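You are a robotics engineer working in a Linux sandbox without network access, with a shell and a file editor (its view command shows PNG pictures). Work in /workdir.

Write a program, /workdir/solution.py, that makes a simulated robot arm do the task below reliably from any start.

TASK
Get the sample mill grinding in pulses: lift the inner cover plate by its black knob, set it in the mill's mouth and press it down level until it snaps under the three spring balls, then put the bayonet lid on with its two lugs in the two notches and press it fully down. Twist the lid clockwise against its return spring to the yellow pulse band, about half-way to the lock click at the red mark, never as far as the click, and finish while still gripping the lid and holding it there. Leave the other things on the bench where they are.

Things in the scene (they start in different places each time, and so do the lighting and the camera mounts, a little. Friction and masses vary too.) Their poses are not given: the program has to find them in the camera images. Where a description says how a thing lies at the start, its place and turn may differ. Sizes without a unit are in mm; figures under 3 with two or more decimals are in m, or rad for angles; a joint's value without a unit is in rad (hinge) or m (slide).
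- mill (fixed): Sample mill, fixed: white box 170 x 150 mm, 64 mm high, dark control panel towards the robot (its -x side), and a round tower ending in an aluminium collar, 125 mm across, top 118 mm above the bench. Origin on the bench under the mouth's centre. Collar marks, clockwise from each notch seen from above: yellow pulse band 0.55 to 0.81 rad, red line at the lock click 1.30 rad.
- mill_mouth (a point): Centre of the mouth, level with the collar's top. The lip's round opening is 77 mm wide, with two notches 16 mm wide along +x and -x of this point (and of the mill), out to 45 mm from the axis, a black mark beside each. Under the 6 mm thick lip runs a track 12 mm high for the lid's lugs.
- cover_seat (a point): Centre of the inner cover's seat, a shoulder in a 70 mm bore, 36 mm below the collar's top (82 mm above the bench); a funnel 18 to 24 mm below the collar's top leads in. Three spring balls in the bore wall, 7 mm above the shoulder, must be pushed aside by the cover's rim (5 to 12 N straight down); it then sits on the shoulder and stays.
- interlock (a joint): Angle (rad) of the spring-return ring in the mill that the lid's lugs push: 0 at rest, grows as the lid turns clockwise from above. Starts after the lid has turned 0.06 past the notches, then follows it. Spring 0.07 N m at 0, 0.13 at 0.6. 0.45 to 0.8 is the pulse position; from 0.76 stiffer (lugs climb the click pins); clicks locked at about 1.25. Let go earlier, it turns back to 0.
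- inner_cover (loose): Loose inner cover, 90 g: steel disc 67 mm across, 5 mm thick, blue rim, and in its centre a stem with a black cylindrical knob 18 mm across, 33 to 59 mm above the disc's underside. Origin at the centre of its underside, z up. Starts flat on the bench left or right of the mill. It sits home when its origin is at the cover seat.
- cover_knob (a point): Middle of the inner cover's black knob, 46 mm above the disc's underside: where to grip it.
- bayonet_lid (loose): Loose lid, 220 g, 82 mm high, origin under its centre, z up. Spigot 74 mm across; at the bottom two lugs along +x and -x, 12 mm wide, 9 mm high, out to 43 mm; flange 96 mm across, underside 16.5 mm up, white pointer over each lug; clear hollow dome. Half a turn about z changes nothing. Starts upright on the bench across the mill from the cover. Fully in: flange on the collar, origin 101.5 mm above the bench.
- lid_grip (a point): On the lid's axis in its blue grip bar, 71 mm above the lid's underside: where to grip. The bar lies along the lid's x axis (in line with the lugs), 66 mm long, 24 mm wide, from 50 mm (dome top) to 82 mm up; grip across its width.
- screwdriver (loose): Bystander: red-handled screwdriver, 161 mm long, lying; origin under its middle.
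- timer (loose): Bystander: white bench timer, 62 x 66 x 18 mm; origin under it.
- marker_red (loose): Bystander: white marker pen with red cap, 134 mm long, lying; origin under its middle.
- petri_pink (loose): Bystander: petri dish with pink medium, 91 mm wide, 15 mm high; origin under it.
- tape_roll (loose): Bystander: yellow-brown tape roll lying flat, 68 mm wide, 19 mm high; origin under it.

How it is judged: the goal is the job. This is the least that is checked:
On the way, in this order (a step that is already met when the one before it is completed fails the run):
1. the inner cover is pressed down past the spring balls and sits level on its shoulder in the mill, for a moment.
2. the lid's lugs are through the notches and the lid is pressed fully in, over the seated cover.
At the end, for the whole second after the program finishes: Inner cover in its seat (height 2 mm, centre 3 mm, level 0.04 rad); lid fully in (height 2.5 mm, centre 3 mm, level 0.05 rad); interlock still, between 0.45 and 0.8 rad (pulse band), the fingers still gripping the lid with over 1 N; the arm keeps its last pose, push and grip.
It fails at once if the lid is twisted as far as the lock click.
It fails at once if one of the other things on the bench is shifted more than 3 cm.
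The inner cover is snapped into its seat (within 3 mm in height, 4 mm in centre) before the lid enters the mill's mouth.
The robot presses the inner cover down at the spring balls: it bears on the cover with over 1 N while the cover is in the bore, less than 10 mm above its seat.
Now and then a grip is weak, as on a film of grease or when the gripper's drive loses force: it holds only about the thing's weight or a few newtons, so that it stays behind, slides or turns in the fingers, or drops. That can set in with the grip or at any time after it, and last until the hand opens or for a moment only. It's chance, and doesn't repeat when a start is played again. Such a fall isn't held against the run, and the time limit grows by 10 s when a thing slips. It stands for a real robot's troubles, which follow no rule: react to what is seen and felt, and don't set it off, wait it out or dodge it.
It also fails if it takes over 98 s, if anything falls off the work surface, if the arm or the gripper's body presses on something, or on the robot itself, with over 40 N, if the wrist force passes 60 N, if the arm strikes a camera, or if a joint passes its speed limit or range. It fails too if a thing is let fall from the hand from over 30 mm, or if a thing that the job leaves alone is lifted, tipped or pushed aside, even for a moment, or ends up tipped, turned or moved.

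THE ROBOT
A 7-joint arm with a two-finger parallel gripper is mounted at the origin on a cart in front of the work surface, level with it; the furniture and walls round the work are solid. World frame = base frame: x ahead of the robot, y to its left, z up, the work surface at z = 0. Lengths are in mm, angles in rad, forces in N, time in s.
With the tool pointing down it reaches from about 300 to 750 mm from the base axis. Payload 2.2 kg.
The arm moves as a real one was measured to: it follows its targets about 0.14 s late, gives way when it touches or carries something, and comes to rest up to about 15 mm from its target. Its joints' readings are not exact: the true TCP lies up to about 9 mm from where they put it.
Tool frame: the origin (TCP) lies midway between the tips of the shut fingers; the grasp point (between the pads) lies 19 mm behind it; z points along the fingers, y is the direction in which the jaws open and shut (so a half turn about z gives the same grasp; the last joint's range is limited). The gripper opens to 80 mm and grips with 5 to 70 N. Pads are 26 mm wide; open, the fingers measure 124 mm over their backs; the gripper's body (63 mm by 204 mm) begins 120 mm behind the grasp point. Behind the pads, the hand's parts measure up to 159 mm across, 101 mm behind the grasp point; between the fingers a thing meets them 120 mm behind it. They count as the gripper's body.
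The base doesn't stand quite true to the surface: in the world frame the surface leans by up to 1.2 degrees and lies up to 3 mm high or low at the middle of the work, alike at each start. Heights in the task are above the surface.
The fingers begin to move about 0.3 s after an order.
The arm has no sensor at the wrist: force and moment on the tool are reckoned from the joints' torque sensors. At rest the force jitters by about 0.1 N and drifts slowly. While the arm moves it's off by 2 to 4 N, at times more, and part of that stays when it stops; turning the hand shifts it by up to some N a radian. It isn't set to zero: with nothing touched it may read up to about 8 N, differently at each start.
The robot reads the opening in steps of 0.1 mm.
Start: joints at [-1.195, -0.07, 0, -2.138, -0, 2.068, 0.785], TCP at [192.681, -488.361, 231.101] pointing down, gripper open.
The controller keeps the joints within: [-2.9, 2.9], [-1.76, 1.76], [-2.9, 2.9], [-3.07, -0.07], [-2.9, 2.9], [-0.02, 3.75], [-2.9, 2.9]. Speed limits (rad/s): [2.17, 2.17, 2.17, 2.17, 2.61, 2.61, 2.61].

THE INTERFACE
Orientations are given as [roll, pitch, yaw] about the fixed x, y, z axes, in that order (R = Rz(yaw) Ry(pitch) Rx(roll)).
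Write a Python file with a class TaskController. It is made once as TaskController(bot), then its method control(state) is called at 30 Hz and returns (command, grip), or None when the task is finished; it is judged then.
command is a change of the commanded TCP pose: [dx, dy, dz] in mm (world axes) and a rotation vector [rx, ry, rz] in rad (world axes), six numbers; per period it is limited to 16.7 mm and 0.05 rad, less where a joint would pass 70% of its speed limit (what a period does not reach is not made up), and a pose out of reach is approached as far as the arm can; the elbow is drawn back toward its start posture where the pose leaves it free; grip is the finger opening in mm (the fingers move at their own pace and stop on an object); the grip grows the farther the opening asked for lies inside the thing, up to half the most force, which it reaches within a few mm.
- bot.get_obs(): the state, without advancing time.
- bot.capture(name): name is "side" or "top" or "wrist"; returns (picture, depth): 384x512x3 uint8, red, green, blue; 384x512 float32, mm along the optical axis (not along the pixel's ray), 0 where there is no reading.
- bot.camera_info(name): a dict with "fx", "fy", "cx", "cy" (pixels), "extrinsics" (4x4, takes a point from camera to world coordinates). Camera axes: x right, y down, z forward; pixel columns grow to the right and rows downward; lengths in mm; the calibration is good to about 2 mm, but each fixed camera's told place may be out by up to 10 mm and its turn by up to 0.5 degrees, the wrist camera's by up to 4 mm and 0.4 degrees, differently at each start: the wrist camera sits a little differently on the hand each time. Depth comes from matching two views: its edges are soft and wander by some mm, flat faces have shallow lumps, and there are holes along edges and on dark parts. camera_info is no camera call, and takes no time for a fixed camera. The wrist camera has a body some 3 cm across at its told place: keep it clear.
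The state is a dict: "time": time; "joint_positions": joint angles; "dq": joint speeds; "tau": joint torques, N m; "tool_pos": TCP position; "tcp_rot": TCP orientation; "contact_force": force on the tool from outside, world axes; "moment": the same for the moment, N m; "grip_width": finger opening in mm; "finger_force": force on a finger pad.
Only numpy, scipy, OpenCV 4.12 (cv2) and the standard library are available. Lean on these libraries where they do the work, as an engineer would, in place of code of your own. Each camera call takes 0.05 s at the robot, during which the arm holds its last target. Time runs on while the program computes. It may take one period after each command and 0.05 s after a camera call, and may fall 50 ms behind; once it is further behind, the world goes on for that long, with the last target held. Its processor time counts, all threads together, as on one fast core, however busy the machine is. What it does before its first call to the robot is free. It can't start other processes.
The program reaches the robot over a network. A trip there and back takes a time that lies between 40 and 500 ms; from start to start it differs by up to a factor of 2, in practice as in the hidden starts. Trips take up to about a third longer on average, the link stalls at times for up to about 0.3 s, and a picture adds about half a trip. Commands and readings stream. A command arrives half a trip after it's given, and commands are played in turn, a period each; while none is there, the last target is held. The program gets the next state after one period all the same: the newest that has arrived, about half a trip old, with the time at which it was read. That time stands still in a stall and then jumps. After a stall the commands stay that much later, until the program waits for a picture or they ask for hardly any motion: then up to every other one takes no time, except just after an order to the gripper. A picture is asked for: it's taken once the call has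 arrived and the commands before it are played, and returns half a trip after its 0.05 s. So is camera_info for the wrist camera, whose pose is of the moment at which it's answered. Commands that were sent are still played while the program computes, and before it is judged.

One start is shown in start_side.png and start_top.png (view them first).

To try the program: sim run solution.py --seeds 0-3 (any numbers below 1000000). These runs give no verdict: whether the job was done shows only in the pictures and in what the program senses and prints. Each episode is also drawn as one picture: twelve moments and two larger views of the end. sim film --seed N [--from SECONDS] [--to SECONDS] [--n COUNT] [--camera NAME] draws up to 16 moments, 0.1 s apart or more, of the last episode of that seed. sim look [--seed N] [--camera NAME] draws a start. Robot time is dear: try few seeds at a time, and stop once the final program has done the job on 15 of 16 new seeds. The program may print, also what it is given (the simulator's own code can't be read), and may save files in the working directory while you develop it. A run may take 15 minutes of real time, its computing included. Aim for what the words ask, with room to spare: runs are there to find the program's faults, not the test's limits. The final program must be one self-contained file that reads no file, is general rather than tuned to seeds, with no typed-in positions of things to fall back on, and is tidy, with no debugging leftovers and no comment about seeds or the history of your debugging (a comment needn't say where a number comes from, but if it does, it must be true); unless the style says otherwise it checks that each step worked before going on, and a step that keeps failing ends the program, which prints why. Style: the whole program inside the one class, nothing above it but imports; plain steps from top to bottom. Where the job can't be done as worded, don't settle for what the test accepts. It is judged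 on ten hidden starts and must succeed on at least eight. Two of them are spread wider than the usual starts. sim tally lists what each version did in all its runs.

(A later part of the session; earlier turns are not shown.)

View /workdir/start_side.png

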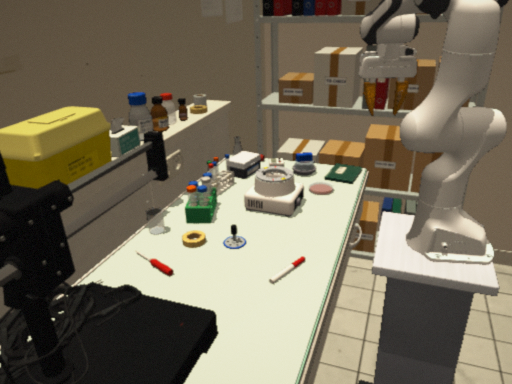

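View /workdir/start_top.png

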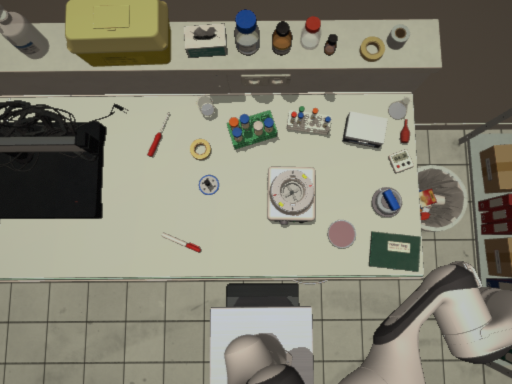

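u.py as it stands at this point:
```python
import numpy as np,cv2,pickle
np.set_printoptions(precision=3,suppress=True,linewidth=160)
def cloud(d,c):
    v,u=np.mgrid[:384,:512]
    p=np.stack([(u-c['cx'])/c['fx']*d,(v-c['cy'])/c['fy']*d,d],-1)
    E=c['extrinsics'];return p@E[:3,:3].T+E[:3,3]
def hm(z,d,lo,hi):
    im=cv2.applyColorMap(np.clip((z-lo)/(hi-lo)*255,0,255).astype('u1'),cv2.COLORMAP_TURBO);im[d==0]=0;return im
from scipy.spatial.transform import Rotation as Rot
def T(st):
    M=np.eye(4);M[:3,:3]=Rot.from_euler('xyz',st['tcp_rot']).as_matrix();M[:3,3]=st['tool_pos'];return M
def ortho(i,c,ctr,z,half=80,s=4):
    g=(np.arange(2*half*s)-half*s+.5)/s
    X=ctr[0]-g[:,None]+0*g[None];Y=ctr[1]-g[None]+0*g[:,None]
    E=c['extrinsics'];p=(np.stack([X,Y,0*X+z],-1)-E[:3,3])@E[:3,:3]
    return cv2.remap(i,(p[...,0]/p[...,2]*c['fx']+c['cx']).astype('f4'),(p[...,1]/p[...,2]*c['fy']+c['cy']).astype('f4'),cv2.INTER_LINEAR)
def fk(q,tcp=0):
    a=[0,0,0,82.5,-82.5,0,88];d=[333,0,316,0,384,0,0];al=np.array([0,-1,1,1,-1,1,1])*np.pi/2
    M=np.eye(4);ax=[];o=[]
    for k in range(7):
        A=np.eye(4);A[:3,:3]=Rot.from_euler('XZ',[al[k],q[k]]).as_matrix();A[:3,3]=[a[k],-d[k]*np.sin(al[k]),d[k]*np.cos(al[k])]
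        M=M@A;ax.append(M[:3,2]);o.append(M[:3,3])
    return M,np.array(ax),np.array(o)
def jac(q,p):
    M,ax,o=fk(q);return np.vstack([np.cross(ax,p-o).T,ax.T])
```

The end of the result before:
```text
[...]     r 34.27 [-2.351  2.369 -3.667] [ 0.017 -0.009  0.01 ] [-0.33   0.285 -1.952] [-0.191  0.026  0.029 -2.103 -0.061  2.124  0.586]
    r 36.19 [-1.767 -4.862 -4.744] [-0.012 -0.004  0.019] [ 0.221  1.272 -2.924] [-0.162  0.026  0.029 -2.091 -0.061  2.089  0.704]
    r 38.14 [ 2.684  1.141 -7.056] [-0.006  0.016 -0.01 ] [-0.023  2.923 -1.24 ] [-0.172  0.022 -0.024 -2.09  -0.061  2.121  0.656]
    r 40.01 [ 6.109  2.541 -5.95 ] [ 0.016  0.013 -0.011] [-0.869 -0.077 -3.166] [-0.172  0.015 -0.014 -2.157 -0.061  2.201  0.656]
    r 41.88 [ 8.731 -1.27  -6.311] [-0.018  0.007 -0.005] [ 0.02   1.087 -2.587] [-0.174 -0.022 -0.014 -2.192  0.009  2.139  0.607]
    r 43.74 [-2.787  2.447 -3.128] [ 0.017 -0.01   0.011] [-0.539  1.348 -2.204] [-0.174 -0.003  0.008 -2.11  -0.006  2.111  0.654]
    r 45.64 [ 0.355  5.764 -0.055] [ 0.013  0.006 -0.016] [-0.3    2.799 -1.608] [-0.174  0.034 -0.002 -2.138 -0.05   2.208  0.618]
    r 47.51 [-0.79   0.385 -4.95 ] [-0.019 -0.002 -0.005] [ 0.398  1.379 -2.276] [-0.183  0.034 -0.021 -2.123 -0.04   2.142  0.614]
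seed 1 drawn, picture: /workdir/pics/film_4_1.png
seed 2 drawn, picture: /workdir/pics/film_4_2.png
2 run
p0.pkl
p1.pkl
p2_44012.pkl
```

```bash
cd /workdir; cat > a2.py <<'E'
from u import *
from scipy.optimize import least_squares
L,P=pickle.load(open('d/p2_44012.pkl','rb'))
t=np.array([l[0]['time'] for l in L]);Q=np.array([l[0]['joint_positions'] for l in L])
S=[]
for k in range(2,len(P)):
    st=P[k][-1];i=np.searchsorted(t,st['time']-.45);cp,cr=L[i-2][1:3]
    q=st['joint_positions'];dq=q-Q[np.searchsorted(t,st['time']-1.35)]
    e=np.r_[(cp-st['tool_pos'])/1000,(Rot.from_rotvec(cr)*Rot.from_euler('xyz',st['tcp_rot']).inv()).as_rotvec()]
    S.append((q,st['tool_pos'],dq,e,st['tcp_rot']))
def K(x,q,p,r):
    z=Rot.from_euler('xyz',r).as_matrix()[:,2]
    J=jac(q,p);J[:3]/=1000
    Jf=jac(q,p-z*x[2]);Jf[:3]/=1000
    return J,np.diag(x[17:24])+Jf.T@np.diag([x[0]]*3+[x[1]]*3)@Jf
x0=np.r_[750,15,205,np.ones(7)*.5,np.zeros(7),40,30,50,25,35,25,10]
def res(x,show=False):
    o=[]
    for q,p,dq,e,r in S:
        J,k=K(x,q,p,r);C=J@np.linalg.inv(k)
        mv=abs(dq)>.003
        w=np.array([1000]*3+[300]*3)
        rr=w*(e-C@(x[3:10]*np.sign(dq)*mv+x[10:17]))
        if (~mv).any():
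            from scipy.optimize import lsq_linear
            A=w[:,None]*C[:,~mv]*x[3:10][~mv];rr=rr-A@lsq_linear(A,rr,bounds=(-1,1),method='bvls').x
        if show:print((np.sign(dq)*mv).astype(int),(e*w).round(1),rr.round(1))
        o.append(rr)
    return np.r_[np.concatenate(o),(x[17:]/x0[17:]-1)*3,x[10:17]*.3]
r=least_squares(res,x0,x_scale=np.maximum(abs(x0),.3),loss='soft_l1',f_scale=.5);x=r.x
print(x[:3],x[3:10],x[10:17],x[17:],sep='\n');res(x,True)
E
python3 a2.py
```

```text
[470.556  15.194 211.357]
[1.086 1.324 0.396 1.021 0.873 0.356 0.388]
[-0.289 -1.467 -0.256  0.648  0.01   0.049  0.03 ]
[39.906 28.483 49.891 24.795 35.12  26.021  9.922]
[ 1  1 -1 -1  1  1 -1] [ 1.4  3.5 -0.5  4.5 -3.8  2.5] [ 0.  -0.1 -0.1  0.   0.  -0.1]
[ 1  1 -1  1 -1 -1  1] [ 2.7 -3.4  3.1 -5.3  2.9 -3.4] [ 0.   0.1 -0.  -0.1  0.   0. ]
[ 1 -1 -1 -1  1  1  0] [-4.2  4.8  5.2  3.8 -5.7 -0.6] [ 0.2  0.1 -0.3  0.1  0.  -0. ]
[ 0 -1 -1  1 -1 -1 -1] [-3.6 -5.2  8.5 -3.7  0.9  4.5] [ 0.3 -0.1 -0.5  0.   0.2 -0. ]
[1 1 1 1 0 1 1] [ 6.7  0.7  2.4 -1.3 -1.7 -4. ] [-0.1  0.2 -0.  -0.1  0.   0.1]
[-1  1 -1  1  1 -1 -1] [ 3.4 -0.   2.8  6.1  1.   2.1] [ 0.5  0.5 -0.3  0.1  0.   0.2]
[ 1 -1  1 -1 -1  1  1] [-5.1 -1.   5.2 -6.2 -4.4 -2.7] [-0.1 -0.1 -0.   0.2  0.  -0. ]
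[ 0  1 -1  1  1 -1 -1] [ 3.2 -0.3  3.   5.9  1.3  2. ] [ 0.3 -0.1 -0.1  0.1 -0.   0.1]
[ 0 -1  1 -1  1  1 -1] [-3.8  5.7  5.1  4.  -6.2  3. ] [ 0.2 -0.  -0.1 -0.1  0.   0. ]
[-1  1 -1  1  0 -1 -1] [ 1.7 -4.3  3.4  1.2  2.1  3.1] [-0.2  0.   0.1 -0.   0.1 -0.2]
[-1  1  0  0  0  1  0] [ 3.8 -6.   1.3 -4.9 -0.5 -3.9] [ 0.1  0.  -0.2  0.   0.1  0. ]
[ 0 -1  1 -1  1  1  0] [-3.7  4.8  5.   3.5 -6.2  0.9] [ 0.3 -0.1 -0.1 -0.   0.1  0. ]
[ 1  1  1  1 -1 -1  1] [ 2.4 -2.4  3.7 -5.2  2.6 -3.1] [-0.5 -0.1  0.5 -0.1 -0.3  0. ]
[ 1  0  0  1  0 -1  1] [ 1.8  4.9  4.7  3.7  1.1 -5.7] [-0.  -0.   0.   0.   0.1  0. ]
[-1 -1 -1  0  0  1 -1] [-2.7 -1.1  7.1  1.8 -4.7  3. ] [-0.2  0.3  0.6 -0.2 -0.2  0.1]
[ 0 -1  1 -1  0  1  0] [-6.1 -2.5  5.9 -4.7 -3.9  3.4] [-0.5  0.1  0.4 -0.  -0.1  0. ]
[ 0 -1  0 -1  1 -1 -1] [-8.7  1.3  6.3  5.4 -2.   1.6] [-0.5 -0.5  0.3 -0.  -0.  -0.1]
[ 0  1  1  1 -1 -1  1] [ 2.8 -2.4  3.1 -5.   3.1 -3.2] [ 0.2 -0.  -0.   0.  -0.1 -0.1]
[ 0  1 -1 -1 -1  1 -1] [-0.4 -5.8  0.1 -4.  -1.9  4.8] [-0.  -0.   0.5  0.1 -0.   0.1]
[-1  0 -1  1  1 -1 -1] [ 0.8 -0.4  4.9  5.8  0.5  1.6] [-0.1 -0.3 -0.1  0.1 -0.  -0.1]
```

```bash
cd /workdir; cat > a3.py <<'E'
from u import *
L,P=pickle.load(open('d/p1.pkl','rb'))
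tag,i,d,c,st=P[-1];W=cloud(d,c);h=W[...,2]-(4.74+.0115*(W[...,0]-510)-.0068*(W[...,1]+88))
f=i.astype(float);bl=(f[...,2]-f[...,0])/(f.sum(-1)+20)
m=(bl>.15)&(h>78)&(h<90);ctr=W[m].mean(0);print(ctr,np.median(h[m]))
r=np.hypot(*(W[...,:2]-ctr[:2]).transpose(2,0,1))
for a in range(14,54,2):
  k=(r>a)&(r<a+2)&(d>0)&(h<75);print(a,np.percentile(h[k],[10,30,50,70,90]),np.median(bl[k]).round(3))
print(np.percentile(bl[m],[5,50,95]))
a=ortho(i,c,ctr,ctr[2],60,5)[...,::-1];b=ortho(h.astype('f4'),c,ctr,ctr[2],60,5)
tag,i,d,c,st=P[3]
a2=ortho(i,c,[487,-217],10,60,5)[...,::-1]
cv2.imwrite('m.png',np.hstack([a,hm(b,b,60,90),a2]))
J=jac(st['joint_positions'],st['tool_pos']);J[:3]/=1000;Jf=jac(st['joint_positions'],st['tool_pos']+[0,0,211]);Jf[:3]/=1000
print(J@np.linalg.inv(np.diag([40,30,50,25,35,25,10])+Jf.T@np.diag([470]*3+[15]*3)@Jf)@J.T*1000)
E
python3 a3.py
```

View /workdir/m.png

```text
[488.301 257.649  83.812] 81.84674401333521
14 [51.541 52.407 53.187 63.936 71.112] 0.003
16 [51.249 51.93  52.625 54.474 66.361] 0.0
18 [51.389 52.014 52.469 53.014 62.126] -0.003
20 [51.358 52.012 52.337 52.916 58.15 ] -0.004
22 [50.789 51.524 52.077 52.574 58.187] -0.003
24 [49.867 50.665 51.345 51.905 53.123] 0.0
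26 [49.489 50.016 50.523 51.209 54.904] 0.005
28 [49.44  49.933 50.401 51.052 61.443] 0.009
30 [49.463 49.94  50.369 51.035 63.83 ] 0.009
32 [49.242 49.751 50.073 50.472 51.014] 0.009
34 [44.899 48.754 49.53  50.073 50.77 ] 0.009
36 [23.077 29.438 41.823 48.57  50.212] 0.003
38 [21.992 22.693 23.483 36.856 48.228] 0.0
40 [21.805 22.357 22.88  23.537 42.038] -0.003
42 [20.618 21.916 22.531 23.103 31.205] -0.006
44 [ 0.556  7.408 19.177 22.127 23.341] -0.011
46 [-0.411  0.421  5.019 18.189 22.733] -0.014
48 [-0.617  0.028  0.636  2.597 20.004] -0.015
50 [-0.778 -0.189  0.356  0.938 12.427] -0.015
52 [-0.792 -0.23   0.22   0.79   4.288] -0.016
[0.333 0.393 0.493]
[[ 2.747 -0.135  0.652 -1.229 -5.632  0.169]
 [-0.135  2.458 -0.32   3.166  1.375  0.361]
 [ 0.652 -0.32   1.652 -1.082 -2.078 -0.01 ]
 [-1.229  3.166 -1.082 12.219  4.078 -3.595]
 [-5.632  1.375 -2.078  4.078 19.251  1.251]
 [ 0.169  0.361 -0.01  -3.595  1.251 42.989]]
```

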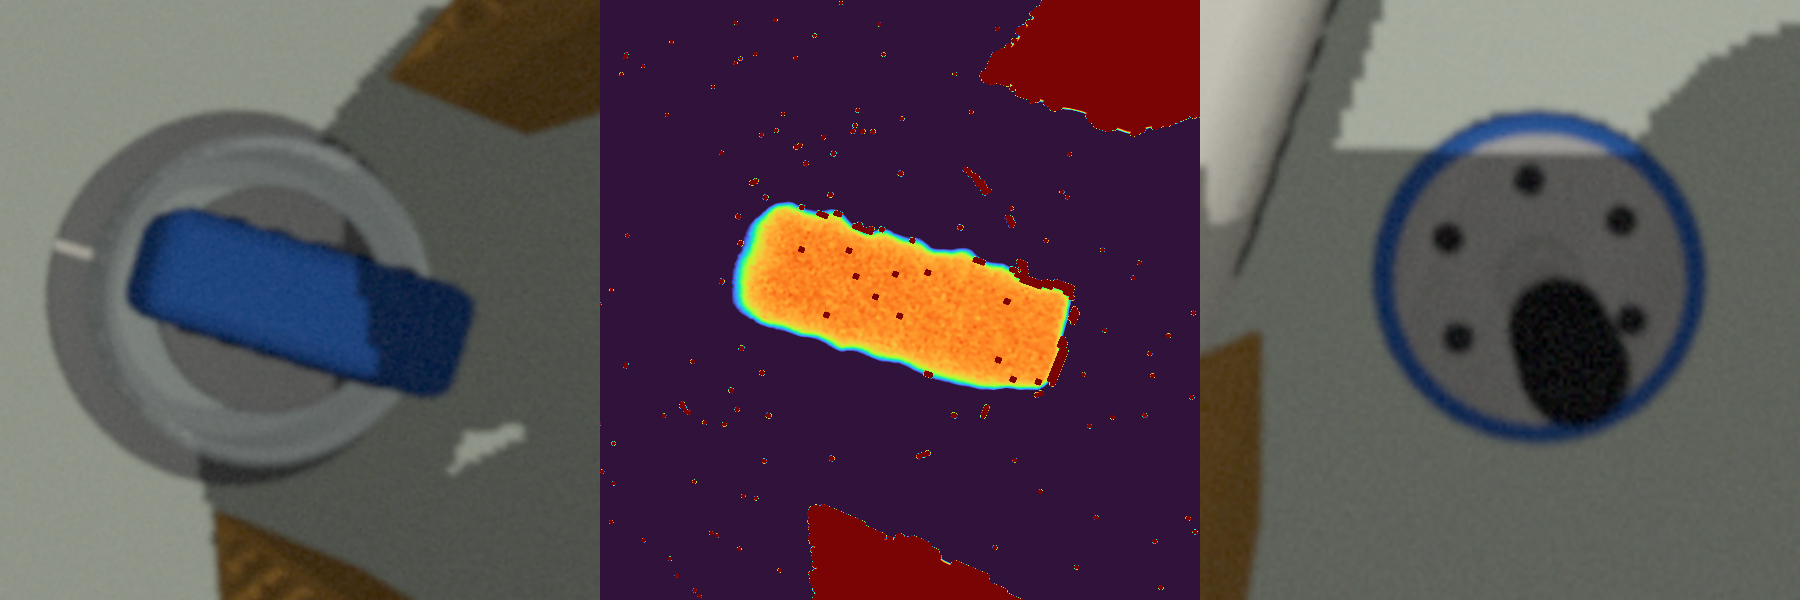

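```bash
cd /workdir; cat > solution.py <<'E'
from types import SimpleNamespace

import cv2
import numpy as np
from scipy.optimize import least_squares
from scipy.spatial.transform import Rotation


class TaskController:
    """Seats the inner cover in the sample mill, fits the lid and holds it in the pulse band.

    The top camera finds the things roughly. The wrist camera measures both the mill and the thing
    in the hand, so that its mounting error cancels. The job is a generator that yields one command
    per period. Poses are 4x4 matrices; units are mm, rad, N and s.
    """

    class Retry(Exception):
        """A step did not work and may be tried again."""

    RATE = 30
    ATTEMPTS = 4
    OPEN = 80.0
    BENCH = (270, 780, -490, 450)        # part of the bench that is searched: x range, y range

    # Mill; heights are counted from the collar's top.
    COLLAR_HEIGHT = 118.0
    MARK_RADIUS = 55.0
    MARK_ANGLES = {"black": 0.0, "yellow": -0.68, "red": -1.30}
    COVER_SEAT = -36.0
    LID_SEAT = -16.5
    PULSE_TURN = 0.68

    # Loose things: TCP height above the underside when gripped, width gripped, finger opening
    # round it, weight, and height of the underside above the collar while it is carried.
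    COVER = SimpleNamespace(name="cover", tcp=28.0, width=18.0, opening=44.0, weight=0.9, carry=22.0)
    LID = SimpleNamespace(name="lid", tcp=56.0, width=24.0, opening=54.0, weight=2.2, carry=42.0)

    # Arm: link geometry (modified DH: a, d, alpha) and a spring and dry friction model of its servo.
    LINKS = [(0, 333, 0), (0, 0, -90), (0, 316, 90), (82.5, 0, 90), (-82.5, 384, -90), (0, 0, 90), (88, 0, 90)]
    JOINT_STIFFNESS = np.diag([39.9, 28.5, 49.9, 24.8, 35.1, 26.0, 9.9])      # N m/rad
    FLANGE_STIFFNESS = np.diag([470.0] * 3 + [15.2] * 3)                      # N/m, N m/rad
    FLANGE_TO_TCP = 211.0
    FRICTION = np.array([1.09, 1.32, 0.40, 1.02, 0.87, 0.36, 0.39])           # N m
    TORQUE_BIAS = np.array([-0.29, -1.47, -0.26, 0.65, 0.01, 0.05, 0.03])     # N m
    ELBOW_RETURN = 0.3                                                        # 1/s

    def __init__(self, bot):
        self.bot = bot
        self.state = bot.get_obs()
        self.home = self.tool_pose()
        self.mount = np.linalg.inv(self.home) @ bot.camera_info("wrist")["extrinsics"]
        self.ref = self.home.copy()      # where the tool should be
        self.sent = self.home.copy()     # the commanded pose
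        self.slide = np.zeros(7)         # direction in which each joint last moved, -1 to 1
        self.heading = np.zeros(7)       # value to which self.slide is on its way
        self.trim = np.zeros(6)          # measured error of the servo model
        self.push = 0.0                  # downward force asked of the tool
        self.grip = self.OPEN
        self.held = None                 # thing in the hand
        self.in_hand = None              # its pose in the tool frame
        self.mill = None                 # pose of the mouth, x along the notches
        self.cover_pressed = False
        self.steps = self.job()

    def control(self, state):
        self.state = state
        try:
            return next(self.steps, None)
        except (RuntimeError, self.Retry) as why:
            print(f"Giving up at {state['time']:.1f} s: {why}")
            return None

    # ------------------------------------------------------------------ the job

    def job(self):
        top = self.capture("top")
        mouth = self.spot_mill(top)
        cover_place, lid_place = self.spot(self.COVER, top, mouth), self.spot(self.LID, top, mouth)
        yield from self.survey_mill(mouth)
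        yield from self.keep_trying(self.fit_cover, self.COVER, cover_place)
        yield from self.keep_trying(self.fit_lid, self.LID, lid_place)
        print(f"Done at {self.state['time']:.1f} s: the lid is held in the pulse band.")

    def keep_trying(self, fit, thing, place):
        """Runs fit(place); after a failure lets go, finds the thing again and starts over."""
        for _ in range(self.ATTEMPTS):
            try:
                if place is None:
                    place = yield from self.search(thing)
                yield from fit(place)
                return
            except self.Retry as why:
                print(f"{self.state['time']:.1f} s, {thing.name}: {why}")
                place = None
                yield from self.back_off()
        raise RuntimeError(f"the {thing.name} could not be fitted in {self.ATTEMPTS} attempts")

    def survey_mill(self, mouth):
        """Measures the mill from above its mouth."""
        for back in (20, 45, 0):
            yield from self.move(self.hand_pose(mouth + [-back, 0, 85], 0.0))
            view = yield from self.look()
            self.mill = self.measure_mill(view, mouth)
            if self.mill is not None:
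                return
        raise RuntimeError("the marks on the mill's collar were not found")

    def fit_cover(self, place):
        cover = yield from self.inspect(self.COVER, place)
        if self.cover_pressed and self.is_home(cover, self.COVER_SEAT):
            return
        yield from self.grasp(self.COVER, cover)
        off_axis, height, tilt = self.in_mill(cover)
        if not (off_axis < 4 and height < -24 and tilt < 0.15):
            yield from self.carry_to_mill()
            yield from self.move(self.placing(5), speed=120)
            yield from self.settle(1.2)

        # Through the funnel onto the balls, then past them.
        yield from self.move(self.placing(self.COVER_SEAT + 8), speed=70)
        yield from self.rest()
        if self.in_mill(self.held_pose())[1] > self.COVER_SEAT + 16:
            raise self.Retry("it did not go down the funnel")
        yield from self.move(self.placing(self.COVER_SEAT), speed=40, push=17.0, duration=1.0)
        yield from self.rest()
        self.cover_pressed = True

        # Let go and check, from the pose in which the lid will be brought in.
        yield from self.release()
        yield from self.move(self.mill @ self.hand_pose([0, 0, 70], 0.0), speed=200, opening_above=45)
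        view = yield from self.look()
        self.update_mill(view)
        cover = self.measure_cover(view, self.mill[:3, 3] + [0, 0, self.COVER_SEAT])
        if cover is None or not self.is_home(cover, self.COVER_SEAT):
            raise self.Retry("it is not in its seat")

    def fit_lid(self, place):
        lid = yield from self.inspect(self.LID, place)
        yield from self.grasp(self.LID, lid)
        off_axis, height, tilt = self.in_mill(lid)
        if not (off_axis < 3 and height < -8 and tilt < 0.1):
            yield from self.carry_to_mill()
            yield from self.enter_notches()
        yield from self.move(self.placing(self.LID_SEAT), speed=40, push=7.0, duration=0.6)
        yield from self.measure_held()
        if not self.is_home(self.held_pose(), self.LID_SEAT):
            raise self.Retry("it is not fully in")
        yield from self.twist()

    def enter_notches(self):
        """Lowers the lid lightly into the mouth; where it stays on the lip, tries a little aside."""
        for dx, dy in [(0, 0), (0, 0), (1.5, 0), (-1.5, 0), (0, 1.5), (0, -1.5)]:
            yield from self.move(self.placing(4, shift=(dx, dy)), speed=100)
            yield from self.measure_held()
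            yield from self.move(self.placing(3, shift=(dx, dy)), speed=40, duration=0.3)
            yield from self.settle(0.5)
            yield from self.move(self.placing(-9, shift=(dx, dy)), speed=25)
            yield from self.rest()
            if self.in_mill(self.held_pose())[1] < -5:
                return
        raise self.Retry("its lugs did not pass the notches")

    def twist(self):
        """Turns the lid to the middle of the pulse band and checks that it is firmly held there."""
        for _ in range(3):
            yield from self.move(self.placing(self.LID_SEAT, -self.PULSE_TURN), push=4.0, turn_speed=0.8)
            yield from self.measure_held()
            lid = self.held_pose()
            turn = -self.wrap(self.yaw(np.linalg.inv(self.mill) @ lid))
            if abs(self.state["grip_width"] - self.LID.width) > 2 or self.state["finger_force"] < 10:
                raise self.Retry("the grip is weak")
            if abs(turn - self.PULSE_TURN) < 0.07 and self.is_home(lid, self.LID_SEAT):
                return
        raise self.Retry("it did not reach the pulse band")

    # ------------------------------------------------------------------ handling

    def inspect(self, thing, place):
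        """Moves the open hand over a thing and returns the thing's pose, turned as it is to be gripped."""
        self.grip = self.OPEN
        away = place[:2, 3] - self.mill[:2, 3]
        if np.linalg.norm(away) < 25:
            yaw = self.yaw(self.mill)
        elif thing is self.COVER and np.linalg.norm(away) < 150:
            yaw = np.arctan2(away[1], away[0])       # jaws parallel to the mill's side
        else:
            yaw = self.yaw(place)
        yaw = self.reachable_yaw(yaw, place[:3, 3])
        above = place[:3, 3] + [0, 0, thing.tcp + 75]
        clear = max(above[2], self.mill[2, 3] + 45)
        yield from self.move(self.hand_pose([*above[:2], clear], yaw))
        view = yield from self.look()
        pose = self.measure(thing, view, place[:3, 3])
        if pose is None:
            raise self.Retry("it is not where it was expected")
        if pose[2, 2] < np.cos(0.6):
            raise RuntimeError(f"the {thing.name} has fallen over and cannot be gripped from above")
        turn = yaw - self.yaw(pose)
        return pose @ self.pose(yaw=turn if thing is self.COVER else np.pi * np.round(turn / np.pi))

    def grasp(self, thing, pose):
        goal = pose @ self.hand_pose([0, 0, thing.tcp], 0.0)
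        self.grip = thing.opening
        yield from self.move(goal @ self.pose([0, 0, -42]), speed=220)
        yield from self.settle(2.0)
        yield from self.move(goal, speed=110)
        yield from self.rest()
        if np.linalg.norm(self.error()[:3]) > 7:
            raise self.Retry("the fingers met something on the way down")
        yield from self.settle(1.5)
        self.grip = 0.0
        yield from self.wait_for(lambda: self.state["finger_force"] > 15
                                 and self.state["grip_width"] < thing.width + 3, 2.0)
        yield from self.wait(0.2)
        if abs(self.state["grip_width"] - thing.width) > 3:
            raise self.Retry("the fingers did not close on it")
        self.held, self.in_hand = thing, np.linalg.inv(self.tool_pose()) @ pose

    def carry_to_mill(self):
        lifted = self.ref.copy()
        lifted[2, 3] = max(self.mill[2, 3] + self.held.carry + self.held.tcp, self.ref[2, 3] + 15)
        yield from self.move(lifted, speed=220, push=-self.held.weight)
        yield from self.move(self.placing(self.held.carry), speed=280)
        yield from self.measure_held()

    def measure_held(self):
        """Measures how the thing lies in the hand."""
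        view = yield from self.look()
        expected = view.tool @ self.in_hand
        pose = self.measure(self.held, view, expected[:3, 3])
        if pose is None:
            raise self.Retry("it is not seen in the hand")
        turn = self.yaw(expected) - self.yaw(pose)
        pose = pose @ self.pose(yaw=turn if self.held is self.COVER else np.pi * np.round(turn / np.pi))
        self.in_hand = np.linalg.inv(view.tool) @ pose

    def release(self):
        thing, self.held = self.held, None
        yield from self.move(self.ref, push=0.0, duration=0.4)
        self.grip = thing.opening
        yield from self.wait_for(lambda: self.state["grip_width"] > thing.opening - 8, 2.0)

    def back_off(self):
        """Sets down what is still held, opens the hand and rises."""
        if self.held is not None:
            yield from self.set_down()
        elif self.grip < self.COVER.opening:
            self.grip = self.COVER.opening
            yield from self.wait(0.7)
        risen = self.tool_pose()
        risen[2, 3] = self.mill[2, 3] + 150
        yield from self.move(risen, speed=250, push=0.0, opening_above=60)

    def set_down(self):
        """Lowers the held thing straight down until it is supported, then lets go."""
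        try:
            if self.held is self.LID and self.in_mill(self.held_pose())[1] < -8:
                yield from self.move(self.placing(self.LID_SEAT), push=4.0, turn_speed=0.8)
            else:
                for _ in range(12):
                    lower = self.ref.copy()
                    lower[2, 3] -= 12
                    if self.error()[2] < -6:
                        break
                    yield from self.move(lower, speed=60, duration=0.3)
                    yield from self.rest()
                self.ref = self.tool_pose()
            yield from self.release()
        except self.Retry:
            self.held, self.grip = None, self.LID.opening
            yield from self.wait(0.7)

    def search(self, thing):
        """Looks for a thing below the hand, then with the top camera while the arm is out of its way."""
        self.grip = self.OPEN
        above = [*self.ref[:2, 3], self.mill[2, 3] + 150]
        yield from self.move(self.hand_pose(above, self.yaw(self.ref)))
        view = yield from self.look()
        place = self.spot(thing, view, self.mill[:3, 3])
        if place is None:
            yield from self.move(self.hand_pose([*self.home[:2, 3], above[2]], self.yaw(self.home)))
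            yield from self.rest()
            place = self.spot(thing, self.capture("top"), self.mill[:3, 3])
        if place is None:
            raise self.Retry("it is nowhere to be seen")
        return place

    def placing(self, height, turn=0.0, shift=(0, 0)):
        """Tool pose that puts the held thing on the mill's axis with its underside at this height."""
        return self.mill @ self.pose([*shift, height], turn) @ np.linalg.inv(self.in_hand)

    def held_pose(self):
        return self.tool_pose() @ self.in_hand

    def in_mill(self, pose):
        """Distance from the mill's axis, height above the collar and tilt of a pose."""
        local = np.linalg.inv(self.mill) @ pose
        return np.hypot(*local[:2, 3]), local[2, 3], np.arccos(min(local[2, 2], 1.0))

    def is_home(self, pose, seat):
        off_axis, height, tilt = self.in_mill(pose)
        return off_axis < 4.5 and abs(height - seat) < 2.0 and tilt < 0.045

    @classmethod
    def reachable_yaw(cls, yaw, point):
        """Of the two yaws that give the same grasp, the one nearer the arm's direction."""
        middle = np.arctan2(point[1], point[0]) / 2
        return middle + cls.wrap(yaw - middle)

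    # ------------------------------------------------------------------ motion

    def move(self, goal, speed=330.0, turn_speed=1.2, push=None, duration=0.4, opening_above=None):
        """Straight move that eases in and out and takes at least the given duration.

        The downward push is ramped to its new value on the way, and the hand opens fully once it
        has risen by opening_above.
        """
        start, start_push = self.ref, self.push
        step = self.difference(goal, start)
        time = np.pi / 2 * np.hypot(np.linalg.norm(step[:3]) / speed, np.linalg.norm(step[3:]) / turn_speed)
        count = int(np.ceil(self.RATE * max(time, duration)))
        for share in 0.5 - 0.5 * np.cos(np.pi * np.arange(1, count + 1) / count):
            if push is not None:
                self.push = start_push + share * (push - start_push)
            if opening_above is not None and share * step[2] > opening_above:
                self.grip = self.OPEN
            previous, self.ref = self.ref, self.displaced(start, share * step)
            yield self.command(self.difference(self.ref, previous))

    def settle(self, tolerance):
        """Trims the command until the free tool rests within the tolerance of where it should be."""
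        for _ in range(4):
            yield from self.rest()
            error = self.error()
            if np.linalg.norm(error * [1, 1, 0.5, 60, 60, 40]) < tolerance:
                return
            for _ in range(5):
                self.trim = np.clip(self.trim + error / 5, [-8] * 3 + [-0.03] * 3, [8] * 3 + [0.03] * 3)
                yield self.command(error / 5)

    def rest(self):
        """Waits until the commands sent have been played and the tool stands still."""
        yield from self.wait(0.2)
        self.bot.camera_info("wrist")    # answered only after the commands before it
        yield self.command()
        last = self.state
        for _ in range(self.RATE * 2):
            yield self.command()
            elapsed = self.state["time"] - last["time"]
            if elapsed > 0.09:
                moved = self.difference(self.tool_pose(), self.tool_pose(last))
                if np.linalg.norm(moved * [1, 1, 1, 100, 100, 100]) < 2.5 * elapsed:
                    return
                last = self.state

    def wait(self, seconds):
        for _ in range(round(seconds * self.RATE)):
            yield self.command()

    def wait_for(self, condition, seconds):
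        for _ in range(round(seconds * self.RATE)):
            if condition():
                return
            yield self.command()

    def command(self, motion=np.zeros(6)):
        """One period's command: the reference plus the stretch that friction and load take from the servo."""
        if self.held is not None and self.state["grip_width"] < self.held.width - 5:
            self.held = None
            raise self.Retry("it slipped out of the fingers")
        q, tool = self.state["joint_positions"], self.tool_pose()
        jacobian, flange = self.jacobians(q, [tool[:3, 3], tool[:3, 3] - self.FLANGE_TO_TCP * tool[:3, 2]])
        to_mm = np.array([1000.0] * 3 + [1.0] * 3)

        inverse = np.linalg.pinv(jacobian)
        elbow = (np.eye(7) - inverse @ jacobian)[2]
        joint_motion = inverse @ (motion / to_mm) - elbow / elbow[2] * q[2] * self.ELBOW_RETURN / self.RATE
        self.heading = np.clip(self.heading + joint_motion / 0.001, -1, 1)
        self.slide += np.clip(self.heading - self.slide, -0.5, 0.5)

        torque = self.FRICTION * self.slide + self.TORQUE_BIAS - jacobian[2] * self.push
        stiffness = self.JOINT_STIFFNESS + flange.T @ self.FLANGE_STIFFNESS @ flange
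        stretch = to_mm * (jacobian @ np.linalg.solve(stiffness, torque))
        change = self.difference(self.displaced(self.ref, stretch + self.trim), self.sent)
        change /= max(1.0, np.linalg.norm(change[:3]) / 16.0, np.linalg.norm(change[3:]) / 0.048)
        self.sent = self.displaced(self.sent, change)
        return change, self.grip

    def jacobians(self, q, points):
        """Jacobians (m and rad per rad) of points that move with the hand."""
        frame, axes, origins = np.eye(4), [], []
        for angle, (a, d, alpha) in zip(q, self.LINKS):
            cos, sin = np.cos(np.radians(alpha)), np.sin(np.radians(alpha))
            link = np.array([[1, 0, 0, a], [0, cos, -sin, -d * sin], [0, sin, cos, d * cos], [0, 0, 0, 1]])
            frame = frame @ link @ self.pose(yaw=angle)
            axes.append(frame[:3, 2])
            origins.append(frame[:3, 3])
        return [np.hstack([np.cross(axes, (point - np.array(origins)) / 1000), axes]).T for point in points]

    def error(self):
        return self.difference(self.ref, self.tool_pose())

    def tool_pose(self, state=None):
        state = state or self.state
        pose = self.pose(state["tool_pos"])
        pose[:3, :3] = Rotation.from_euler("xyz", state["tcp_rot"]).as_matrix()
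        return pose

    # ------------------------------------------------------------------ pictures

    def look(self):
        yield from self.rest()
        return self.capture("wrist")

    def capture(self, name):
        picture, depth = self.bot.capture(name)
        self.state = self.bot.get_obs()
        return self.make_view(name, picture, depth, self.bot.camera_info(name), self.tool_pose())

    def make_view(self, name, picture, depth, info, tool):
        """A picture with each pixel's ray, point in the world and blueness."""
        camera = info["extrinsics"]
        rows, columns = np.indices(depth.shape, dtype=np.float32)
        rays = np.dstack([(columns - info["cx"]) / info["fx"], (rows - info["cy"]) / info["fy"],
                          np.ones_like(depth)]).astype(np.float32)
        rays = cv2.transform(rays, camera[:3, :3])
        colour = picture.astype(np.float32)
        red, green, blue = cv2.split(colour)
        brightness = red + green + blue + 30
        fingers = np.zeros(depth.shape, bool)
        if name == "wrist":
            orange = ((red - blue) / brightness > 0.15) & (depth < 215)
            fingers = cv2.dilate(cv2.morphologyEx(orange.astype(np.uint8), cv2.MORPH_OPEN, np.ones((3, 3))),
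                                 np.ones((7, 7))) > 0
        return SimpleNamespace(info=info, camera=camera, tool=tool, colour=colour, rays=rays, fingers=fingers,
                               points=rays * depth[..., None] + camera[:3, 3].astype(np.float32),
                               valid=(depth > 0) & ~fingers, blue=blue - red, blueness=(blue - red) / brightness)

    def on_bench(self, view):
        x, y = view.points[..., 0], view.points[..., 1]
        x0, x1, y0, y1 = self.BENCH
        return view.valid & (x > x0) & (x < x1) & (y > y0) & (y < y1)

    def best_ring(self, view, mask, values, kernel):
        """Maps pixel values onto the bench and returns the place and score where kernel(radius, angle) fits best."""
        cell = 2.0
        x0, x1, y0, y1 = self.BENCH
        shape = (int((x1 - x0) / cell) + 1, int((y1 - y0) / cell) + 1)
        index = np.ravel_multi_index(((view.points[mask][:, :2] - [x0, y0]) / cell).astype(int).T, shape)
        total, count = [cv2.GaussianBlur(np.bincount(index, weights, shape[0] * shape[1])
                                         .reshape(shape).astype(np.float32), (5, 5), 0.8)
                        for weights in (values[mask], None)]
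        radius = cell * np.hypot(*np.mgrid[-45:46, -45:46])
        weights = sum(weight * ring / ring.sum()
                      for inner, outer, weight in kernel for ring in [(radius >= inner) & (radius <= outer)])
        score = cv2.filter2D(total / np.maximum(count, 1e-3), -1, weights, borderType=cv2.BORDER_CONSTANT)
        best = np.unravel_index(score.argmax(), shape)
        return (np.array(best) + 0.5) * cell + [x0, y0], score[best]

    def spot_mill(self, view):
        """Rough centre of the mouth: a ring at the collar's height."""
        mask, z = self.on_bench(view), view.points[..., 2]
        collar = abs(z - np.median(z[mask]) - self.COLLAR_HEIGHT) < 18
        centre, score = self.best_ring(view, mask, collar, [(44, 58, 1), (0, 28, -1), (70, 85, -1)])
        if score < 0.4:
            raise RuntimeError("the mill was not found")
        near = np.linalg.norm(view.points[..., :2] - centre, axis=-1) < 60
        return np.append(centre, np.median(z[mask & collar & near]))

    def spot(self, thing, view, mouth):
        """Rough pose of the cover or the lid, or None."""
        mask = self.on_bench(view)
        lid = self.spot_lid(view, mask, mouth)
        if thing is self.LID:
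            return lid
        if lid is not None:
            mask &= np.linalg.norm(view.points[..., :2] - lid[:2, 3], axis=-1) > 50
        low = view.points[..., 2] < mouth[2] - self.COLLAR_HEIGHT + 40
        mask &= low | (np.linalg.norm(view.points[..., :2] - mouth[:2], axis=-1) < 120)
        blueness = np.clip(view.blueness - np.median(view.blueness[mask]), 0, 0.25)
        centre, score = self.best_ring(view, mask, blueness, [(29, 34, 1), (10, 24, -1), (39, 48, -1)])
        disc = mask & (abs(np.linalg.norm(view.points[..., :2] - centre, axis=-1) - 24) < 7)
        if score < 0.04 or not disc.any():
            return None
        return self.pose([*centre, np.median(view.points[disc][:, 2]) - 5])

    def spot_lid(self, view, mask, mouth):
        """Rough pose of the lid from the blue patch that has the size and height of its bar, or None."""
        blue = mask & (view.blueness > 0.15)
        count, labels = cv2.connectedComponents(cv2.morphologyEx(blue.astype(np.uint8), cv2.MORPH_CLOSE, np.ones((3, 3))))
        labels, all_points = labels[blue], view.points[blue]
        best, best_misfit = None, 28.0
        for label in range(1, count):
            points = all_points[labels == label]
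            if len(points) < 60:
                continue
            top = np.percentile(points[:, 2], 70)
            points = points[abs(points[:, 2] - top) < 20]
            centre, (length, width), angle = cv2.minAreaRect(np.ascontiguousarray(points[:, :2]))
            if width > length:
                length, width, angle = width, length, angle + 90
            misfit = abs(length - 66) + abs(width - 24)
            if np.linalg.norm(centre - mouth[:2]) > 120:
                misfit += abs(top - 82 - (mouth[2] - self.COLLAR_HEIGHT))
            if misfit < best_misfit and len(points) > 0.5 * length * width * (view.info["fx"] / (view.camera[2, 3] - top)) ** 2:
                best, best_misfit = self.pose([*centre, top - 82], np.radians(angle)), misfit
        return best

    def measure(self, thing, view, guess):
        return (self.measure_cover if thing is self.COVER else self.measure_lid)(view, guess)

    def update_mill(self, view):
        mill = self.measure_mill(view, self.mill[:3, 3])
        if mill is not None:
            self.mill = mill

    def measure_mill(self, view, guess):
        """Pose of the mouth, or None: the collar's plane from depth, centre and turn from its marks."""
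        offset = view.points - guess.astype(np.float32)
        radius = np.hypot(offset[..., 0], offset[..., 1])
        collar = view.valid & (radius > 35) & (radius < 70) & (abs(offset[..., 2]) < 16)
        if collar.sum() < 1500:
            return None
        frame = self.fit_plane(view.points[collar], guess)
        collar &= abs(self.local(frame, view.points)[..., 2]) < 3
        inner = cv2.morphologyEx(collar.astype(np.uint8), cv2.MORPH_CLOSE, np.ones((9, 9)))
        inner = (cv2.erode(inner, np.ones((3, 3))) > 0) & ~view.fingers

        red, green, blue = cv2.split(cv2.GaussianBlur(view.colour, (3, 3), 0.6))
        brightness = red + green + blue + 30
        surround = cv2.morphologyEx(red, cv2.MORPH_CLOSE, np.ones((11, 11)))
        kinds = {"red": ((red - green) / brightness > 0.13, 15, 55),
                 "yellow": (((green - blue) / brightness > 0.13) & (red > green), 95, 170),
                 "black": (red < 0.55 * surround, 12, 50)}
        marks, angles = [], []
        for kind, (mask, least, most) in kinds.items():
            count, labels = cv2.connectedComponents((mask & inner).astype(np.uint8))
            for label in range(1, count):
                blob = self.on_plane(view, frame, labels == label)
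                area = len(blob) * (np.linalg.norm(view.camera[:3, 3] - guess) / view.info["fx"]) ** 2
                if least < area < most:
                    marks.append(blob.mean(axis=0))
                    angles.append(self.MARK_ANGLES[kind])
        if len(marks) < 3:
            return None
        marks, angles = np.array(marks), np.array(angles)

        # Every mark has a twin half a turn away; the mill's panel faces the robot.
        yaw = np.angle(np.exp(2j * (np.arctan2(marks[:, 1], marks[:, 0]) - angles)).sum()) / 2
        angles += np.pi * np.round((np.arctan2(marks[:, 1], marks[:, 0]) - angles - yaw) / np.pi)

        def misfit(x):
            return (x[:2] + self.MARK_RADIUS * np.c_[np.cos(angles + x[2]), np.sin(angles + x[2])] - marks).ravel()

        x = least_squares(misfit, [0, 0, yaw], loss="soft_l1").x
        x = least_squares(misfit, x, loss="cauchy", f_scale=0.5).x
        if (np.linalg.norm(misfit(x).reshape(-1, 2), axis=1) < 1.2).sum() < 3:
            return None
        return frame @ self.pose([x[0], x[1], 0], x[2])

    def measure_cover(self, view, guess):
        """Pose of the cover, or None: the disc's plane from depth, its centre from the blue rim."""
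        near = view.valid & (np.linalg.norm(view.points - guess.astype(np.float32), axis=-1) < 65)
        rim = near & (view.blueness > 0.15)
        if rim.sum() < 60:
            return None
        frame = self.fit_plane(view.points[rim], guess)
        for band in (8, 3):
            pixels = self.on_plane(view, frame, rim)
            fit = least_squares(lambda centre: np.linalg.norm(pixels - centre, axis=1) - 31.3, [0, 0], loss="soft_l1")
            frame = frame @ self.pose([*fit.x, 0])
            local = self.local(frame, view.points[near])
            disc = (abs(np.hypot(local[:, 0], local[:, 1]) - 22) < 7) & (abs(local[:, 2]) < band)
            if disc.sum() < 200:
                return None
            frame = self.fit_plane(view.points[near][disc], frame[:3, 3])
        if np.median(abs(fit.fun)) > 2:
            return None
        return frame @ self.pose([0, 0, -5])

    def measure_lid(self, view, guess):
        """Pose of the lid, or None: its flat faces from depth, centre and turn from the blue bar's outline."""
        top = guess + [0, 0, 82]
        near = view.valid & (np.linalg.norm(view.points - top.astype(np.float32), axis=-1) < 100)
        bar = (view.blueness > 0.1) & (view.blue > 0.4 * cv2.dilate(view.blue, np.ones((5, 5))))
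        count, labels = cv2.connectedComponents(bar.astype(np.uint8))
        sizes = np.bincount(labels[bar & near], minlength=count)
        if sizes.max() < 300:
            return None
        bar = labels == sizes.argmax()
        points = view.points[bar & near]
        frame = self.fit_plane(points[points[:, 2] >= np.percentile(points[:, 2], 35)], top)
        face = self.local(frame, points)
        centre, (length, width), angle = cv2.minAreaRect(face[abs(face[:, 2]) < 2, :2].astype(np.float32))
        frame = frame @ self.pose([*centre, -82], np.radians(angle + (90 if width > length else 0)))

        contour = max(cv2.findContours(bar.astype(np.uint8), cv2.RETR_EXTERNAL, cv2.CHAIN_APPROX_NONE)[0], key=len)[:, 0]
        contour = contour[~view.fingers[contour[:, 1], contour[:, 0]]].astype(float)
        if len(contour) < 40:
            return None
        arc = np.linspace(0, np.pi / 2, 4)
        corners = np.array([[sx * (28 + 5 * np.cos(a)), sy * (7 + 5 * np.sin(a)), z]
                            for sx in (-1, 1) for sy in (-1, 1) for a in arc for z in (51, 82)])

        def misfit(x):
            seen = self.local(np.linalg.inv(frame @ self.pose([x[0], x[1], 0], x[2] / 33)) @ view.camera, corners)
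            pixels = seen[:, :2] / seen[:, 2:] * [view.info["fx"], view.info["fy"]] + [view.info["cx"], view.info["cy"]]
            hull = pixels[cv2.convexHull(pixels.astype(np.float32), returnPoints=False)[:, 0]]
            normals = (np.roll(hull, -1, axis=0) - hull) @ [[0, -1], [1, 0]]
            normals /= np.linalg.norm(normals, axis=1, keepdims=True)
            return (contour @ normals.T - (hull * normals).sum(axis=1)).max(axis=1) + 0.5

        for band in (5, 2.5):
            fit = least_squares(misfit, [0, 0, 0], loss="soft_l1", max_nfev=15)
            frame = frame @ self.pose([fit.x[0], fit.x[1], 0], fit.x[2] / 33)
            local = self.local(frame, view.points[near])
            radius = np.hypot(local[:, 0], local[:, 1])
            on_bar = (abs(local[:, 0]) < 28) & (abs(local[:, 1]) < 8)
            beside_bar = abs(local[:, 1]) > 16
            local[:, 2] -= np.select([on_bar, beside_bar & (abs(radius - 30) < 3), abs(radius - 43) < 2.5], [82, 50, 22.5], 1e3)
            flat = abs(local[:, 2]) < band
            if flat.sum() < 200:
                return None
            frame = frame @ self.fit_plane(local[flat], np.zeros(3))
        return frame if np.median(abs(fit.fun)) < 2 else None

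    # ------------------------------------------------------------------ geometry

    @staticmethod
    def pose(point=(0, 0, 0), yaw=0.0):
        cos, sin = np.cos(yaw), np.sin(yaw)
        return np.array([[cos, -sin, 0, point[0]], [sin, cos, 0, point[1]], [0, 0, 1, point[2]], [0, 0, 0, 1]], float)

    @classmethod
    def hand_pose(cls, point, yaw):
        """Pose of a tool that points down."""
        return cls.pose(point, yaw) @ np.diag([1.0, -1.0, -1.0, 1.0])

    @staticmethod
    def yaw(pose):
        return np.arctan2(pose[1, 0], pose[0, 0])

    @staticmethod
    def wrap(angle):
        """The angle, give or take half turns, that is nearest zero."""
        return (angle + np.pi / 2) % np.pi - np.pi / 2

    @staticmethod
    def difference(to, start):
        """Shift and rotation vector, in world axes, from one pose to another."""
        return np.r_[to[:3, 3] - start[:3, 3], Rotation.from_matrix(to[:3, :3] @ start[:3, :3].T).as_rotvec()]

    @classmethod
    def displaced(cls, pose, change):
        moved = cls.pose(pose[:3, 3] + change[:3])
        moved[:3, :3] = Rotation.from_rotvec(change[3:]).as_matrix() @ pose[:3, :3]
        return moved

    @staticmethod
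    def local(frame, points):
        return (points - frame[:3, 3]) @ frame[:3, :3]

    @classmethod
    def on_plane(cls, view, frame, mask):
        """Where the rays of these pixels meet the frame's xy plane, in that frame."""
        eye, rays = cls.local(frame, view.camera[:3, 3]), view.rays[mask] @ frame[:3, :3]
        return eye[:2] - rays[:, :2] * eye[2] / rays[:, 2:]

    @classmethod
    def fit_plane(cls, points, origin):
        """Frame on the plane through most of the points, above or below the origin, with z up."""
        points = points[::len(points) // 4000 + 1] - origin
        terms, z = np.c_[points[:, :2], np.ones(len(points))], points[:, 2]
        plane = np.array([0, 0, np.median(z)])
        for _ in range(8):
            misfit = abs(z - terms @ plane)
            good = misfit <= max(2.5 * np.median(misfit), 1.5)
            plane = np.linalg.lstsq(terms[good], z[good], rcond=None)[0]
        frame = cls.pose(origin + [0, 0, plane[2]])
        frame[:3, :3] = Rotation.align_vectors([[-plane[0], -plane[1], 1]], [[0, 0, 1]])[0].as_matrix()
        return frame
E
cat > off.py <<'E'
from u import *
import solution,time
S=solution.TaskController
def mk(): return S.__new__(S)
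def desc(p): return None if p is None else np.r_[p[:3,3].round(2),Rot.from_matrix(p[:3,:3]).as_rotvec().round(3)]
E
cat > a4.py <<'E'
from off import *
s=mk()
for f in ('d/p1.pkl','d/p2_44012.pkl'):
  L,P=pickle.load(open(f,'rb'))
  tag,i,d,c,st=P[0];t=time.time();v=s.make_view('top',i,d,c,T(st));m=s.spot_mill(v);cv=s.spot(S.COVER,v,m);ld=s.spot(S.LID,v,m)
  print(m,desc(cv),desc(ld),time.time()-t)
  for tag,i,d,c,st in P[1:]:
    t=time.time();v=s.make_view('wrist',i,d,c,T(st))
    print(tag,desc(s.measure_mill(v,m)),desc(s.measure_cover(v,cv[:3,3])),desc(s.measure_lid(v,ld[:3,3])),round(time.time()-t,2))
E
python3 a4.py
```

```text
[517.    -85.    121.424] [ 497.   -217.      6.79    0.      0.      0.  ] [488.64  261.59   -0.      0.      0.      1.278] 0.08440399169921875
cov200 [512.44  -92.15  122.06   -0.009  -0.012  -0.341] [ 491.23  -225.58     5.05    -0.014   -0.01     0.   ] None 0.05
cov140 None [ 491.37  -225.23     5.15    -0.012   -0.011    0.   ] None 0.06
cov90 None [ 491.59  -224.79     5.26    -0.01    -0.013    0.   ] None 0.05
mill200 [513.56  -92.44  122.55   -0.006  -0.014  -0.34 ] [ 492.75  -225.17     5.3     -0.01    -0.013    0.   ] None 0.05
mill170b [513.66  -91.61  122.73   -0.005  -0.014  -0.341] [ 492.74  -224.33     5.32    -0.011   -0.012    0.   ] None 0.05
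mill150 [513.6   -91.7   122.66   -0.005  -0.013  -0.34 ] [ 492.71  -224.21     5.43    -0.006   -0.001    0.   ] None 0.06
mill150c [513.59  -91.76  122.72   -0.006  -0.012  -0.342] [ 492.89  -224.33     5.28    -0.007   -0.01     0.   ] None 0.06
mill150_24 [513.59  -91.93  122.69   -0.006  -0.012  -0.341] [ 492.9   -224.3      5.33    -0.006   -0.01     0.   ] None 0.05
mill170y [517.37  -92.06  122.65   -0.012  -0.009  -0.34 ] [ 495.87  -225.03     6.02    -0.017   -0.008    0.   ] None 0.06
mill170-y [513.5   -88.    122.6    -0.009  -0.021  -0.341] [ 493.29  -221.6      5.75    -0.015   -0.019    0.   ] None 0.06
mill170 [513.6   -91.93  122.66   -0.006  -0.014  -0.341] [ 492.76  -224.57     5.31    -0.008   -0.01     0.   ] None 0.06
lid180 None None [488.9   254.01    2.29   -0.016  -0.007   1.287] 0.05
lid120 None None [488.65  254.79    2.3    -0.015  -0.006   1.29 ] 0.04
[521.     -3.    125.262] [ 461.   -325.      9.79    0.      0.      0.  ] [593.73  216.      8.15    0.      0.      1.799] 0.06413078308105469
a [514.52  -10.95  119.28   -0.016  -0.017  -0.295] [ 451.34  -337.95     6.14    -0.02    -0.009    0.   ] None 0.05
r [514.33  -10.69  119.5    -0.016  -0.015  -0.291] None None 0.04
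r [514.59  -11.07  119.63   -0.016  -0.015  -0.293] [ 451.72  -337.75     6.14    -0.011   -0.015    0.   ] None 0.05
r [514.61  -10.57  119.67   -0.016  -0.015  -0.292] [ 451.61  -337.37     6.23    -0.023   -0.011    0.   ] None 0.05
r [514.76  -11.19  119.45   -0.016  -0.014  -0.294] [ 451.36  -337.89     6.18    -0.016    0.003    0.   ] None 0.05
r [514.85  -11.08  119.59   -0.015  -0.015  -0.293] [ 451.74  -337.4      6.45    -0.013   -0.003    0.   ] None 0.05
r [514.55  -11.24  119.1    -0.016  -0.016  -0.294] [ 451.07  -338.03     6.12    -0.015    0.005    0.   ] None 0.05
r [514.77  -11.18  119.72   -0.016  -0.017  -0.293] [ 451.77  -337.81     6.24    -0.015   -0.013    0.   ] None 0.05
r [514.69  -11.34  119.36   -0.016  -0.017  -0.295] [ 451.22  -338.13     6.16    -0.019    0.002    0.   ] None 0.05
r [514.68  -11.19  119.44   -0.015  -0.015  -0.294] [ 451.57  -337.86     6.2     -0.021   -0.012    0.   ] None 0.05
r [514.27  -11.23  119.     -0.016  -0.015  -0.294] [ 450.92  -338.35     5.86    -0.022   -0.016    0.   ] None 0.07
r [514.19  -11.2   119.04   -0.017  -0.017  -0.295] [ 450.92  -338.22     5.92    -0.021   -0.016    0.   ] None 0.07
r [514.55  -11.18  119.06   -0.015  -0.015  -0.295] [ 451.2   -337.91     5.71    -0.014   -0.013    0.   ] None 0.08
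r [514.87  -11.09  119.69   -0.016  -0.015  -0.294] [ 451.61  -337.83     6.1     -0.029   -0.013    0.   ] None 0.07
r [514.51  -10.99  119.72   -0.016  -0.017  -0.292] [ 451.53  -337.65     6.33    -0.019   -0.011    0.   ] None 0.07
r [514.64  -11.08  119.39   -0.016  -0.014  -0.294] [ 451.14  -337.72     6.18    -0.016    0.006    0.   ] None 0.06
r [514.68  -10.54  119.56   -0.017  -0.013  -0.296] [ 451.49  -337.29     6.07    -0.009   -0.007    0.   ] None 0.06
r [514.45  -10.85  119.48   -0.015  -0.015  -0.295] [ 451.35  -337.74     6.04    -0.016   -0.011    0.   ] None 0.06
r [514.56  -11.03  119.48   -0.016  -0.016  -0.296] [ 451.28  -337.69     6.13    -0.011   -0.008    0.   ] None 0.06
r None [ 451.43  -337.18     7.24     0.005    0.035    0.   ] None 0.05
r [514.44  -10.81  119.39   -0.017  -0.015  -0.292] [ 451.27  -337.62     6.15    -0.01     0.001    0.   ] None 0.05
```

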